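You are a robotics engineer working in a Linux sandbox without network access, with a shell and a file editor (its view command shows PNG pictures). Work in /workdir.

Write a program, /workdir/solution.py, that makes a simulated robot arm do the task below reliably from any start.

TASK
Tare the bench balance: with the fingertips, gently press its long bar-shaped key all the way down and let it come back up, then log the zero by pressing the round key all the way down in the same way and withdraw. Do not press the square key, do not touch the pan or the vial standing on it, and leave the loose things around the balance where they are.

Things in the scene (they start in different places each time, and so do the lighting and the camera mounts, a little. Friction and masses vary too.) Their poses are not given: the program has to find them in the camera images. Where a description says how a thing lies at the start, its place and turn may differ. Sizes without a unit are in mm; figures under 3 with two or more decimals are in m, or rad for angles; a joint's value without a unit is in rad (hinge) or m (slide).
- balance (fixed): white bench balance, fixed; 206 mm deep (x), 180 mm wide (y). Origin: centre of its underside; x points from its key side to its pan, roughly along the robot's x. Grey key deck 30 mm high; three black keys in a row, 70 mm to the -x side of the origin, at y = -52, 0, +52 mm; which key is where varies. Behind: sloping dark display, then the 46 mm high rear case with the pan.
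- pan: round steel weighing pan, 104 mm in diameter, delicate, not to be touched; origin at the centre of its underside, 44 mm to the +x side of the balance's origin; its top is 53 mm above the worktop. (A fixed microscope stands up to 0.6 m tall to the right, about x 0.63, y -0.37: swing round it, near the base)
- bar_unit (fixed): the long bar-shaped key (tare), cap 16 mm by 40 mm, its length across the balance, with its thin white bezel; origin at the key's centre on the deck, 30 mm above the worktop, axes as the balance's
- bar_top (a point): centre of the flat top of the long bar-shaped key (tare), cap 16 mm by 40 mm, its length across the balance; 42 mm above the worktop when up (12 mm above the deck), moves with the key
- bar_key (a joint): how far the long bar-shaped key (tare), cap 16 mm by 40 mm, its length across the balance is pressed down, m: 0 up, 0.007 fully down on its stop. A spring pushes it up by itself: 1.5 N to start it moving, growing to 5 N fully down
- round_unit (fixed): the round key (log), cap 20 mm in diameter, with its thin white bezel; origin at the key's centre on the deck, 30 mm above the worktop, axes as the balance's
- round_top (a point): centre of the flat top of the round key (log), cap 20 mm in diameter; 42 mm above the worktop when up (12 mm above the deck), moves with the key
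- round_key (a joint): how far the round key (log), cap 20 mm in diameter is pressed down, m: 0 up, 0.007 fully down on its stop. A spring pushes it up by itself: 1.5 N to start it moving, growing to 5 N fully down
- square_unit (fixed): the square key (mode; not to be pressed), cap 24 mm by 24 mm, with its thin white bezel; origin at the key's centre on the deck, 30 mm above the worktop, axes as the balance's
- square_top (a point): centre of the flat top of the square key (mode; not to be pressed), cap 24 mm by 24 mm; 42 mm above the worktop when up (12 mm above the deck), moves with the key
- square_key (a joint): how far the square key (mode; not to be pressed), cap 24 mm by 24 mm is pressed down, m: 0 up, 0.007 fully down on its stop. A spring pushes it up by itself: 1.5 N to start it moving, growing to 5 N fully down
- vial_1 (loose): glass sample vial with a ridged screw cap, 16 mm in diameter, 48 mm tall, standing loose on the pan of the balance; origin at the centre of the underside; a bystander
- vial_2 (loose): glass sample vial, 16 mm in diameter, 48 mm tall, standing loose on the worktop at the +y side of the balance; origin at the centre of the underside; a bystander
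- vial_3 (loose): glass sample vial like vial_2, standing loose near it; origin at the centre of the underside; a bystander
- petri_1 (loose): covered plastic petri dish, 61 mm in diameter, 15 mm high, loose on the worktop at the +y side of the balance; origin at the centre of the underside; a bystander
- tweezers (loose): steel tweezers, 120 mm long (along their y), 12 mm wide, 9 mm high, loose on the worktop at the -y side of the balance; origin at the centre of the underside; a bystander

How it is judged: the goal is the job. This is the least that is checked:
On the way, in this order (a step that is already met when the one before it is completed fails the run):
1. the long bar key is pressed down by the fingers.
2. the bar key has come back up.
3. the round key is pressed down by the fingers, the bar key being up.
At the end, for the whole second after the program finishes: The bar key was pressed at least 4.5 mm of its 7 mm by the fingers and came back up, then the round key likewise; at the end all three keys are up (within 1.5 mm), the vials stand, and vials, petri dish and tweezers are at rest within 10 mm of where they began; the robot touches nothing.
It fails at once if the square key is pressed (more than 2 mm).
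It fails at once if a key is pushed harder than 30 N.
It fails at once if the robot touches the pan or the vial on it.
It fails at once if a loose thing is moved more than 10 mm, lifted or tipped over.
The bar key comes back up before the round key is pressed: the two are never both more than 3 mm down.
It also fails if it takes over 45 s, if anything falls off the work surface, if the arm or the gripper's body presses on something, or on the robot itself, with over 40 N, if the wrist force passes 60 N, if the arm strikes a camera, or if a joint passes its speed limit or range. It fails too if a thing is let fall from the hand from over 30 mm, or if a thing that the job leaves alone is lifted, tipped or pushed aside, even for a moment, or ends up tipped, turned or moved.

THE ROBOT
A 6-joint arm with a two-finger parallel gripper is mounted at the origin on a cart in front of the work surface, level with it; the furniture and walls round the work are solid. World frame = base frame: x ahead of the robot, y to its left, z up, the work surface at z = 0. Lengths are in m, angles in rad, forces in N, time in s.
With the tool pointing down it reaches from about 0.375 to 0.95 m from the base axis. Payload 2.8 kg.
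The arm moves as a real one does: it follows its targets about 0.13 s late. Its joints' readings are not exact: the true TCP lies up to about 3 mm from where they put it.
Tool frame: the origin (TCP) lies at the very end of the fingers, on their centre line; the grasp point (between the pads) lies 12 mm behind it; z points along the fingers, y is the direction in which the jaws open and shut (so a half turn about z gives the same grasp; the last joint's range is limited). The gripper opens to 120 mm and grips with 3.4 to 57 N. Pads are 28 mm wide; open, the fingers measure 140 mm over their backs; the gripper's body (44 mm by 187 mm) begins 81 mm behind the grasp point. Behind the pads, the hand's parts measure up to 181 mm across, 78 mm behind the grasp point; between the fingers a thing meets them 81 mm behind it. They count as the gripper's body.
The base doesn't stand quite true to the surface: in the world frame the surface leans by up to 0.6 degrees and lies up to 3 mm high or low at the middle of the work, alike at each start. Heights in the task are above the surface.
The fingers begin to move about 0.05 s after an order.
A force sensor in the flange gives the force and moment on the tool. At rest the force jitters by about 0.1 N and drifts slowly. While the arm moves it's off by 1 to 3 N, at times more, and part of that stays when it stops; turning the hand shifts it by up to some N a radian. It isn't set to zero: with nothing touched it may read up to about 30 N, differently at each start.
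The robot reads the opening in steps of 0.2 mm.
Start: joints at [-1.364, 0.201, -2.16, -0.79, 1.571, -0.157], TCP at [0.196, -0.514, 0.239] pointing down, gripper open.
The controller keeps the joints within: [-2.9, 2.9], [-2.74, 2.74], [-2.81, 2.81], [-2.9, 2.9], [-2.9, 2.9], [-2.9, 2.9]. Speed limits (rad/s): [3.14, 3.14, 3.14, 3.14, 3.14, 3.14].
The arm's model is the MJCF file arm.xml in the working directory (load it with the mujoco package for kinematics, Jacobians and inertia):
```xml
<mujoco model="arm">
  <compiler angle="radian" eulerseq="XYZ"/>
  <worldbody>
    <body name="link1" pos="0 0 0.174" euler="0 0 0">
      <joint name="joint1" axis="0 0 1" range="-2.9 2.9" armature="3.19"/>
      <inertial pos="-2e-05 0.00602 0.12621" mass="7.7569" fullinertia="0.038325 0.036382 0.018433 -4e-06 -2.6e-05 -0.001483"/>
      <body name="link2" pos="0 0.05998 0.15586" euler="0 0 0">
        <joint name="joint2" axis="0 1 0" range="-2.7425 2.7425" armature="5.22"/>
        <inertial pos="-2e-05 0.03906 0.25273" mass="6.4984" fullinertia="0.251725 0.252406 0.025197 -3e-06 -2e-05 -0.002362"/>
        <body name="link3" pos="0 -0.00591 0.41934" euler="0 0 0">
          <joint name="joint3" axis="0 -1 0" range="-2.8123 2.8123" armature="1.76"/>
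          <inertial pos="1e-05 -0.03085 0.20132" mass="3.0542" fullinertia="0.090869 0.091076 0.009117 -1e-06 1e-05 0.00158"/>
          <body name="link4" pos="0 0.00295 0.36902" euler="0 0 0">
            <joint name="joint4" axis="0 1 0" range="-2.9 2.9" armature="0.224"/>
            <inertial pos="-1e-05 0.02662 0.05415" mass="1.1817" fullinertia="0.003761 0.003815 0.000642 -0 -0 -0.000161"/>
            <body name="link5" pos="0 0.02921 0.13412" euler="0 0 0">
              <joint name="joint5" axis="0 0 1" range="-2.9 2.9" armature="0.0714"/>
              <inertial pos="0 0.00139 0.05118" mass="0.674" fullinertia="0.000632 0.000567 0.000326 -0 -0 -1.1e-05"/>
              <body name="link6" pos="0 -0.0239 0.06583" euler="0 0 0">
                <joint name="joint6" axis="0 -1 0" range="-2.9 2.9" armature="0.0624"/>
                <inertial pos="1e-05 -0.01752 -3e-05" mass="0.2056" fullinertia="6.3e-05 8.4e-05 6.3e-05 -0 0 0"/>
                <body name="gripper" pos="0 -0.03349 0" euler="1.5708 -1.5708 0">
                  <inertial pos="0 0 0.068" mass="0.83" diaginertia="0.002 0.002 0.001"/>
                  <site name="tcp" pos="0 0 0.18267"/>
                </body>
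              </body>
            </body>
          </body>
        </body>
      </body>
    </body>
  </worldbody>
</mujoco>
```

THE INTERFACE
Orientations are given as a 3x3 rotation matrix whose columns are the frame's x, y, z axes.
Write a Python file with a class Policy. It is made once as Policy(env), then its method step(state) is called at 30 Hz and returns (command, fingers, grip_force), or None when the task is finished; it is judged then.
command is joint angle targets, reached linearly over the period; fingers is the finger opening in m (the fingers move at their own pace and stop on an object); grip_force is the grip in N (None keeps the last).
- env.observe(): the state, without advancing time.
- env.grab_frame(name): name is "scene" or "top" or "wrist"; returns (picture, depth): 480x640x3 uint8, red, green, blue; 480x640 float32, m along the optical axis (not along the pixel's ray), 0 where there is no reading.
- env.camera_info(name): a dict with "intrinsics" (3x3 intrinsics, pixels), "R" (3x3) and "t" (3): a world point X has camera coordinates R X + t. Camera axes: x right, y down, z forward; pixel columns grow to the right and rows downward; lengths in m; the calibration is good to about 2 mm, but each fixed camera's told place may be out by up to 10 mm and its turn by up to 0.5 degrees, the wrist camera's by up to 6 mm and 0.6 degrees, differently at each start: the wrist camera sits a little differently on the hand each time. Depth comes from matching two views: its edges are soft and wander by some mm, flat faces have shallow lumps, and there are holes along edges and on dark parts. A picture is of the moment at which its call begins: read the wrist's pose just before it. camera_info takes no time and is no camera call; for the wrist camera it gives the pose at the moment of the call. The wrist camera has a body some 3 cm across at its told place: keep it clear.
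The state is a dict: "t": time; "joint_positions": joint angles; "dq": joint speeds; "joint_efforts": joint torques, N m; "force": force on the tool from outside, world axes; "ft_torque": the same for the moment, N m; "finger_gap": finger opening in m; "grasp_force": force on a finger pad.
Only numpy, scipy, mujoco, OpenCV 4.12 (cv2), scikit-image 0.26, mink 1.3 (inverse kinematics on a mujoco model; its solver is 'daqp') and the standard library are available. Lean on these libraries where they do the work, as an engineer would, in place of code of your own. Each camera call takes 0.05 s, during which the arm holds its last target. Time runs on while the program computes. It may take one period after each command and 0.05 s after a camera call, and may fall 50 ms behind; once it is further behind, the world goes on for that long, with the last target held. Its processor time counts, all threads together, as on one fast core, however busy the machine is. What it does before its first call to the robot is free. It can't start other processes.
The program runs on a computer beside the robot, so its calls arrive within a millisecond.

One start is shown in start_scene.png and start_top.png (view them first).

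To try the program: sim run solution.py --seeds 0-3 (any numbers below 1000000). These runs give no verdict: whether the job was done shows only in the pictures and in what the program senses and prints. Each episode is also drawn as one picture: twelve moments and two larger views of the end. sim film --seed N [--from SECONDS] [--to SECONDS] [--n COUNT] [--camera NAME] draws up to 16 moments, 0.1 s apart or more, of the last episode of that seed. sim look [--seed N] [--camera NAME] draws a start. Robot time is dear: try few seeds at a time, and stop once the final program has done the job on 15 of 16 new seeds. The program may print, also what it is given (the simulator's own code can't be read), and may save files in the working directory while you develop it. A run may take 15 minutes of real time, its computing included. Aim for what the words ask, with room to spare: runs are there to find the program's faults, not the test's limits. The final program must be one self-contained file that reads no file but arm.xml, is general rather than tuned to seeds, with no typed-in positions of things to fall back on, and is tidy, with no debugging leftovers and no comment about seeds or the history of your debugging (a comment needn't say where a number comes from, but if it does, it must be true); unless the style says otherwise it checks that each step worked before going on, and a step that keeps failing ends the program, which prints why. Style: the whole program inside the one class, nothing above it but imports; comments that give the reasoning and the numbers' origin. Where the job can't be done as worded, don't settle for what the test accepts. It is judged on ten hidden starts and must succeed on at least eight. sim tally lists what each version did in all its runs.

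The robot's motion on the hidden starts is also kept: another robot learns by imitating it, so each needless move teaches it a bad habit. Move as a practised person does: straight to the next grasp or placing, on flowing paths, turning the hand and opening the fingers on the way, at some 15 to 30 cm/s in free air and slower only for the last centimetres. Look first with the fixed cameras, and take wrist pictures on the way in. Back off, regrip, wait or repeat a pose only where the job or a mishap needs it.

View /workdir/start_scene.png

View /workdir/start_top.png

```bash
cd /workdir; ls -la; cat arm.xml; sim --help; nproc
```

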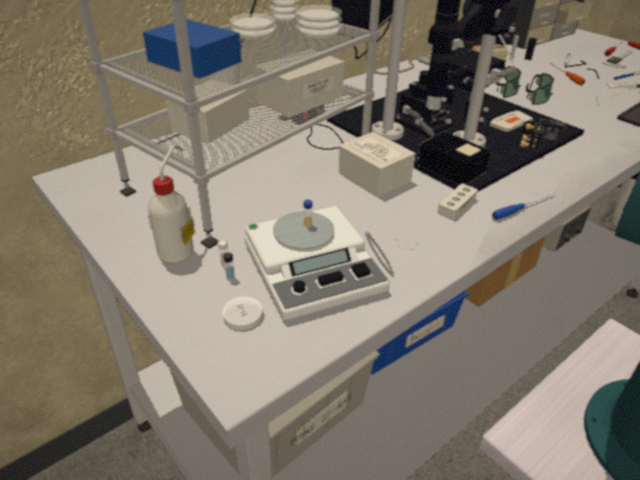

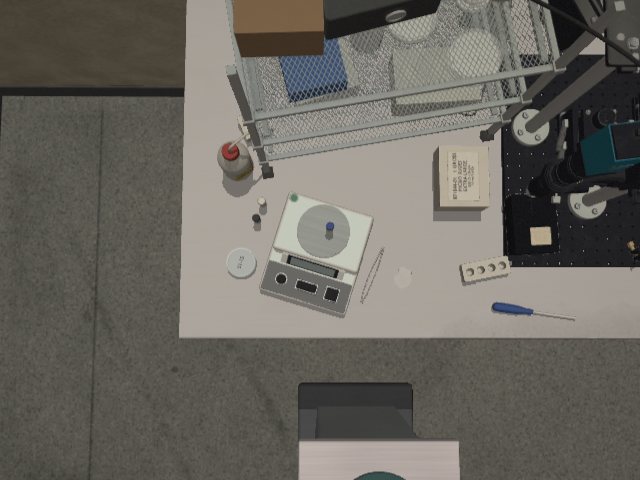

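```text
total 920
drwxr-xr-x  3 agent agent   4096 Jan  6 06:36 .
drwxr-xr-x 23 root  root    4096 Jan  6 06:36 ..
-rw-r--r--  1 agent agent   2091 Jan  1  1970 arm.xml
drwxr-xr-x  2 agent agent   4096 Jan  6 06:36 pics
-rw-r--r--  1 agent agent 502834 Jan  1  1970 start_scene.png
-rw-r--r--  1 agent agent 419575 Jan  1  1970 start_top.png
<mujoco model="arm">
  <compiler angle="radian" eulerseq="XYZ"/>
  <worldbody>
    <body name="link1" pos="0 0 0.174" euler="0 0 0">
      <joint name="joint1" axis="0 0 1" range="-2.9 2.9" armature="3.19"/>
      <inertial pos="-2e-05 0.00602 0.12621" mass="7.7569" fullinertia="0.038325 0.036382 0.018433 -4e-06 -2.6e-05 -0.001483"/>
      <body name="link2" pos="0 0.05998 0.15586" euler="0 0 0">
        <joint name="joint2" axis="0 1 0" range="-2.7425 2.7425" armature="5.22"/>
        <inertial pos="-2e-05 0.03906 0.25273" mass="6.4984" fullinertia="0.251725 0.252406 0.025197 -3e-06 -2e-05 -0.002362"/>
        <body name="link3" pos="0 -0.00591 0.41934" euler="0 0 0">
          <joint name="joint3" axis="0 -1 0" range="-2.8123 2.8123" armature="1.76"/>
          <inertial pos="1e-05 -0.03085 0.20132" mass="3.0542" fullinertia="0.090869 0.091076 0.009117 -1e-06 1e-05 0.00158"/>
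          <body name="link4" pos="0 0.00295 0.36902" euler="0 0 0">
            <joint name="joint4" axis="0 1 0" range="-2.9 2.9" armature="0.224"/>
            <inertial pos="-1e-05 0.02662 0.05415" mass="1.1817" fullinertia="0.003761 0.003815 0.000642 -0 -0 -0.000161"/>
            <body name="link5" pos="0 0.02921 0.13412" euler="0 0 0">
              <joint name="joint5" axis="0 0 1" range="-2.9 2.9" armature="0.0714"/>
              <inertial pos="0 0.00139 0.05118" mass="0.674" fullinertia="0.000632 0.000567 0.000326 -0 -0 -1.1e-05"/>
              <body name="link6" pos="0 -0.0239 0.06583" euler="0 0 0">
                <joint name="joint6" axis="0 -1 0" range="-2.9 2.9" armature="0.0624"/>
                <inertial pos="1e-05 -0.01752 -3e-05" mass="0.2056" fullinertia="6.3e-05 8.4e-05 6.3e-05 -0 0 0"/>
                <body name="gripper" pos="0 -0.03349 0" euler="1.5708 -1.5708 0">
                  <inertial pos="0 0 0.068" mass="0.83" diaginertia="0.002 0.002 0.001"/>
                  <site name="tcp" pos="0 0 0.18267"/>
                </body>
              </body>
            </body>
          </body>
        </body>
      </body>
    </body>
  </worldbody>
</mujoco>usage: sim [-h] {run,look,film,tally} ...

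positional arguments:
  {run,look,film,tally}

options:
  -h, --help            show this help message and exit
4
```

```bash
cd /workdir; sim run --help; sim look --help; sim film --help; sim tally; mkdir -p dev
cat > dev/cap.py <<'E'
import numpy as np, pickle, time
class Policy:
    def __init__(s, env):
        d={'state':env.observe()}
        for n in ['top','scene','wrist']:
            d[n]=(env.camera_info(n),)+tuple(env.grab_frame(n))
        print(d['state']); print({n:d[n][0] for n in ['top','scene','wrist']})
        pickle.dump(d,open('/workdir/dev/cap_%d.pkl'%(time.time()*1000%1e9),'wb'))
    def step(s,state): return None
E
sim run dev/cap.py --seeds 0-5; ls dev pics
```

```text
usage: sim run [-h] [--seeds SEEDS] [--film] program

positional arguments:
  program

options:
  -h, --help     show this help message and exit
  --seeds SEEDS
  --film
usage: sim look [-h] [--seed SEED] [--camera CAMERA]

options:
  -h, --help       show this help message and exit
  --seed SEED
  --camera CAMERA
usage: sim film [-h] [--seed SEED] [--from START] [--to STOP] [--n N]
                [--camera CAMERA]

options:
  -h, --help       show this help message and exit
  --seed SEED
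  --from START
  --to STOP
  --n N
  --camera CAMERA
no runs yet
seed 0: ran (1.45 s)
  peaks (forces smoothed over 0.04 s; joint_speed as a share of its limit): {'wrist_N': 0.04, 'joint_speed': 0.0}
  printed:
    {'t': 0.0, 'joint_positions': array([-1.3643626 ,  0.20076613, -2.16064273, -0.78565867,  1.57084281,
           -0.15740292]), 'dq': array([-4.22327781e-04, -8.41253629e-04,  5.40124124e-04, -4.96795981e-04,
           -1.31727762e-03,  3.72313518e-05]), 'joint_efforts': array([-7.76760474e-02, -4.07091151e+01,  2.37127063e+01, -3.87795480e+00,
           -1.09465913e-02,  7.99441744e-03]), 'force': array([  4.68439695,   8.82199391, -14.76526657]), 'ft_torque': array([ 0.28806284, -0.02041158,  0.08048361]), 'grasp_force': 0.0, 'finger_gap': 0.12013199999999999}
    {'top': {'intrinsics': array([[691.82546886,   0.        , 323.56027334],
           [  0.        , 691.82546886, 231.83290754],
           [  0.        ,   0.        ,   1.        ]]), 'R': array([[-1.68565808e-04, -9.99999124e-01,  1.31315758e-03],
           [-9.96938333e-01,  6.53716376e-05, -7.81917853e-02],
           [ 7.81916309e-02, -1.32231759e-03, -9.96937471e-01]]), 't': array([0.14558928, 0.55434542, 1.33889254])}, 'scene': {'intrinsics': array([[541.16884166,   0.        , 313.99748174],
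           [  0.        , 541.16884166, 233.58669622],
           [  0.        ,   0.        ,   1.        ]]), 'R': array([[-0.66644523, -0.74509642, -0.02611676],
           [-0.43242767,  0.41484248, -0.80056981],
           [ 0.60733604, -0.52224232, -0.5986701 ]]), 't': array([0.42794916, 0.22657486, 0.65719898])}, 'wrist': {'intrinsics': array([[355.17252852,   0.        , 319.36257899],
           [  0.        , 355.17252852, 234.70645065],
           [  0.        ,   0.        ,   1.        ]]), 'R': array([[-9.34428452e-01, -3.56150818e-01,  2.50521069e-04],
           [-3.44695544e-01,  9.04549913e-01,  2.50947079e-01],
           [-8.96016162e-02,  2.34405737e-01, -9.68000775e-01]]), 't': array([0.02155866, 0.49908866, 0.54274733])}}
seed 1: ran (1.45 s)
  peaks (forces smoothed over 0.04 s; joint_speed as a share of its limit): {'wrist_N': 0.04, 'joint_speed': 0.0}
  printed:
    {'t': 0.0, 'joint_positions': array([-1.36436131,  0.20076732, -2.16064454, -0.78565996,  1.57084318,
           -0.15739949]), 'dq': array([-0.00100047, -0.0004337 ,  0.00066343, -0.00018364,  0.00029151,
            0.00076671]), 'joint_efforts': array([-7.31750306e-02, -4.07363328e+01,  2.37229792e+01, -3.87487237e+00,
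            1.19895884e-02,  1.90206775e-02]), 'force': array([ 1.26361998, -8.53961209, -3.8109136 ]), 'ft_torque': array([0.0313625 , 0.00601367, 0.01569442]), 'grasp_force': 0.0, 'finger_gap': 0.12013199999999999}
    {'top': {'intrinsics': array([[691.82546886,   0.        , 323.56027334],
           [  0.        , 691.82546886, 231.83290754],
           [  0.        ,   0.        ,   1.        ]]), 'R': array([[-0.01916535, -0.99981209,  0.00290946],
           [-0.99835737,  0.01898016, -0.0540584 ],
           [ 0.05399302, -0.00394073, -0.99853354]]), 't': array([0.14261702, 0.51357126, 1.34488785])}, 'scene': {'intrinsics': array([[541.16884166,   0.        , 313.99748174],
           [  0.        , 541.16884166, 233.58669622],
           [  0.        ,   0.        ,   1.        ]]), 'R': array([[-0.62618177, -0.77961981, -0.00945251],
           [-0.45986051,  0.3790908 , -0.8030059 ],
           [ 0.62962266, -0.49848082, -0.59589611]]), 't': array([0.46488523, 0.24782848, 0.64025849])}, 'wrist': {'intrinsics': array([[355.17252852,   0.        , 319.36257899],
           [  0.        , 355.17252852, 234.70645065],
           [  0.        ,   0.        ,   1.        ]]), 'R': array([[-9.34428452e-01, -3.56150818e-01,  2.50521069e-04],
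           [-3.44695544e-01,  9.04549913e-01,  2.50947079e-01],
           [-8.96016162e-02,  2.34405737e-01, -9.68000775e-01]]), 't': array([0.02155701, 0.49908941, 0.54274373])}}
seed 2: ran (1.45 s)
  peaks (forces smoothed over 0.04 s; joint_speed as a share of its limit): {'wrist_N': 0.04, 'joint_speed': 0.0}
  printed:
    {'t': 0.0, 'joint_positions': array([-1.36435956,  0.20076737, -2.16064371, -0.78565879,  1.57084177,
           -0.15739845]), 'dq': array([-0.00110473, -0.00095569,  0.00190901,  0.0001528 , -0.00011359,
           -0.00057751]), 'joint_efforts': array([-7.76014834e-02, -4.07546287e+01,  2.37118952e+01, -3.87836857e+00,
           -9.06322329e-03, -1.52592639e-02]), 'force': array([ -0.35186218,  -3.14777677, -12.70557563]), 'ft_torque': array([ 0.07603675, -0.18881291,  0.0464422 ]), 'grasp_force': 0.0, 'finger_gap': 0.12013199999999999}
    {'top': {'intrinsics': array([[691.82546886,   0.        , 323.56027334],
           [  0.        , 691.82546886, 231.83290754],
           [  0.        ,   0.        ,   1.        ]]), 'R': array([[-0.0299945 , -0.999531  , -0.0061741 ],
           [-0.99653962,  0.03038263, -0.0773672 ],
           [ 0.0775185 ,  0.00383214, -0.99698355]]), 't': array([0.1502834 , 0.53565623, 1.36530352])}, 'scene': {'intrinsics': array([[541.16884166,   0.        , 313.99748174],
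           [  0.        , 541.16884166, 233.58669622],
           [  0.        ,   0.        ,   1.        ]]), 'R': array([[-0.63823018, -0.76983208, -0.00456091],
           [-0.46121178,  0.38709831, -0.79839751],
           [ 0.61639754, -0.50745784, -0.60211345]]), 't': array([0.42828207, 0.24039174, 0.65889359])}, 'wrist': {'intrinsics': array([[355.17252852,   0.        , 319.36257899],
           [  0.        , 355.17252852, 234.70645065],
           [  0.        ,   0.        ,   1.        ]]), 'R': array([[-9.34428452e-01, -3.56150818e-01,  2.50521069e-04],
           [-3.44695544e-01,  9.04549913e-01,  2.50947079e-01],
           [-8.96016162e-02,  2.34405737e-01, -9.68000775e-01]]), 't': array([0.02156114, 0.49909682, 0.54273833])}}
seed 3: ran (1.45 s)
  peaks (forces smoothed over 0.04 s; joint_speed as a share of its limit): {'wrist_N': 0.04, 'joint_speed': 0.0}
  printed:
    {'t': 0.0, 'joint_positions': array([-1.36436082,  0.20076713, -2.160645  , -0.78565894,  1.57084492,
           -0.15740017]), 'dq': array([-0.00124241, -0.00016336,  0.00146885,  0.00031922, -0.00078533,
           -0.00038118]), 'joint_efforts': array([-9.49735765e-02, -4.07853678e+01,  2.37072191e+01, -3.85508237e+00,
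            7.31317438e-04, -3.28453465e-03]), 'force': array([4.20335565, 0.07692902, 0.57581168]), 'ft_torque': array([-0.0132975 , -0.05302584,  0.04158401]), 'grasp_force': 0.0, 'finger_gap': 0.12013199999999999}
    {'top': {'intrinsics': array([[691.82546886,   0.        , 323.56027334],
           [  0.        , 691.82546886, 231.83290754],
           [  0.        ,   0.        ,   1.        ]]), 'R': array([[-1.23480097e-02, -9.99923226e-01, -1.03415077e-03],
           [-9.98021047e-01,  1.23882784e-02, -6.16483679e-02],
           [ 6.16564463e-02,  2.70869592e-04, -9.98097395e-01]]), 't': array([0.13548754, 0.53097383, 1.36742321])}, 'scene': {'intrinsics': array([[541.16884166,   0.        , 313.99748174],
           [  0.        , 541.16884166, 233.58669622],
           [  0.        ,   0.        ,   1.        ]]), 'R': array([[-0.61730332, -0.78654163,  0.01699631],
           [-0.47805393,  0.35785919, -0.80212296],
           [ 0.62482081, -0.50327832, -0.59691699]]), 't': array([0.4420543 , 0.26328747, 0.65593166])}, 'wrist': {'intrinsics': array([[355.17252852,   0.        , 319.36257899],
           [  0.        , 355.17252852, 234.70645065],
           [  0.        ,   0.        ,   1.        ]]), 'R': array([[-9.34428452e-01, -3.56150818e-01,  2.50521069e-04],
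           [-3.44695544e-01,  9.04549913e-01,  2.50947079e-01],
           [-8.96016162e-02,  2.34405737e-01, -9.68000775e-01]]), 't': array([0.02155975, 0.49909064, 0.54274591])}}
seed 4: ran (1.45 s)
  peaks (forces smoothed over 0.04 s; joint_speed as a share of its limit): {'wrist_N': 0.04, 'joint_speed': 0.0}
  printed:
    {'t': 0.0, 'joint_positions': array([-1.364361  ,  0.20076738, -2.16064407, -0.7856579 ,  1.57084345,
           -0.15740026]), 'dq': array([-0.00093177, -0.00038311,  0.00113956, -0.00052203, -0.00100605,
            0.0002361 ]), 'joint_efforts': array([-8.12212567e-02, -4.07707332e+01,  2.37071261e+01, -3.87013752e+00,
           -2.76255875e-02, -1.16661608e-02]), 'force': array([-10.56761617,  -0.96920994,  -3.14748211]), 'ft_torque': array([-0.04813175,  0.28732062,  0.0927714 ]), 'grasp_force': 0.0, 'finger_gap': 0.12013199999999999}
    {'top': {'intrinsics': array([[691.82546886,   0.        , 323.56027334],
           [  0.        , 691.82546886, 231.83290754],
           [  0.        ,   0.        ,   1.        ]]), 'R': array([[-0.03554996, -0.99935345,  0.00537444],
           [-0.99613421,  0.03500214, -0.08056977],
           [ 0.08032956, -0.00821791, -0.99673448]]), 't': array([0.14419462, 0.54939214, 1.32596731])}, 'scene': {'intrinsics': array([[541.16884166,   0.        , 313.99748174],
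           [  0.        , 541.16884166, 233.58669622],
           [  0.        ,   0.        ,   1.        ]]), 'R': array([[-0.6423239 , -0.76641801,  0.00484231],
           [-0.468891  ,  0.38795743, -0.79349244],
           [ 0.60626829, -0.51194968, -0.60856084]]), 't': array([0.44840033, 0.251612  , 0.67807631])}, 'wrist': {'intrinsics': array([[355.17252852,   0.        , 319.36257899],
           [  0.        , 355.17252852, 234.70645065],
           [  0.        ,   0.        ,   1.        ]]), 'R': array([[-9.34428452e-01, -3.56150818e-01,  2.50521069e-04],
           [-3.44695544e-01,  9.04549913e-01,  2.50947079e-01],
           [-8.96016162e-02,  2.34405737e-01, -9.68000775e-01]]), 't': array([0.02155476, 0.49908748, 0.54274335])}}
seed 5: ran (1.45 s)
  peaks (forces smoothed over 0.04 s; joint_speed as a share of its limit): {'wrist_N': 0.04, 'joint_speed': 0.0}
  printed:
    {'t': 0.0, 'joint_positions': array([-1.36436072,  0.200766  , -2.16064441, -0.78566091,  1.57084369,
           -0.15740189]), 'dq': array([-6.13219975e-04,  3.01256569e-04,  9.69764250e-04, -8.95038257e-04,
           -3.62504479e-04,  2.40863229e-05]), 'joint_efforts': array([-7.91681878e-02, -4.08087746e+01,  2.36863366e+01, -3.86057090e+00,
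           -3.31963952e-02,  9.35521564e-03]), 'force': array([  1.94329228, -10.34896966,  -2.05082819]), 'ft_torque': array([-0.71878831, -0.07770109, -0.3020924 ]), 'grasp_force': 0.0, 'finger_gap': 0.12013199999999999}
    {'top': {'intrinsics': array([[691.82546886,   0.        , 323.56027334],
           [  0.        , 691.82546886, 231.83290754],
           [  0.        ,   0.        ,   1.        ]]), 'R': array([[-0.02255821, -0.9997431 ,  0.00220261],
           [-0.99593465,  0.02227998, -0.08727992],
           [ 0.08720842, -0.00416253, -0.99618139]]), 't': array([0.14162554, 0.53854898, 1.35468023])}, 'scene': {'intrinsics': array([[541.16884166,   0.        , 313.99748174],
           [  0.        , 541.16884166, 233.58669622],
           [  0.        ,   0.        ,   1.        ]]), 'R': array([[-0.62953363, -0.77690031, -0.01064516],
           [-0.43381511,  0.36282708, -0.82471872],
           [ 0.64458657, -0.51457014, -0.56544294]]), 't': array([0.4665368 , 0.26282809, 0.64361388])}, 'wrist': {'intrinsics': array([[355.17252852,   0.        , 319.36257899],
           [  0.        , 355.17252852, 234.70645065],
           [  0.        ,   0.        ,   1.        ]]), 'R': array([[-9.34428452e-01, -3.56150818e-01,  2.50521069e-04],
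           [-3.44695544e-01,  9.04549913e-01,  2.50947079e-01],
           [-8.96016162e-02,  2.34405737e-01, -9.68000775e-01]]), 't': array([0.02156244, 0.49909641, 0.54274091])}}
6 run
dev:
cap.py
cap_217400551.pkl
cap_217400568.pkl
cap_217400590.pkl
cap_217400704.pkl
cap_217404825.pkl
cap_217404973.pkl

pics:
```

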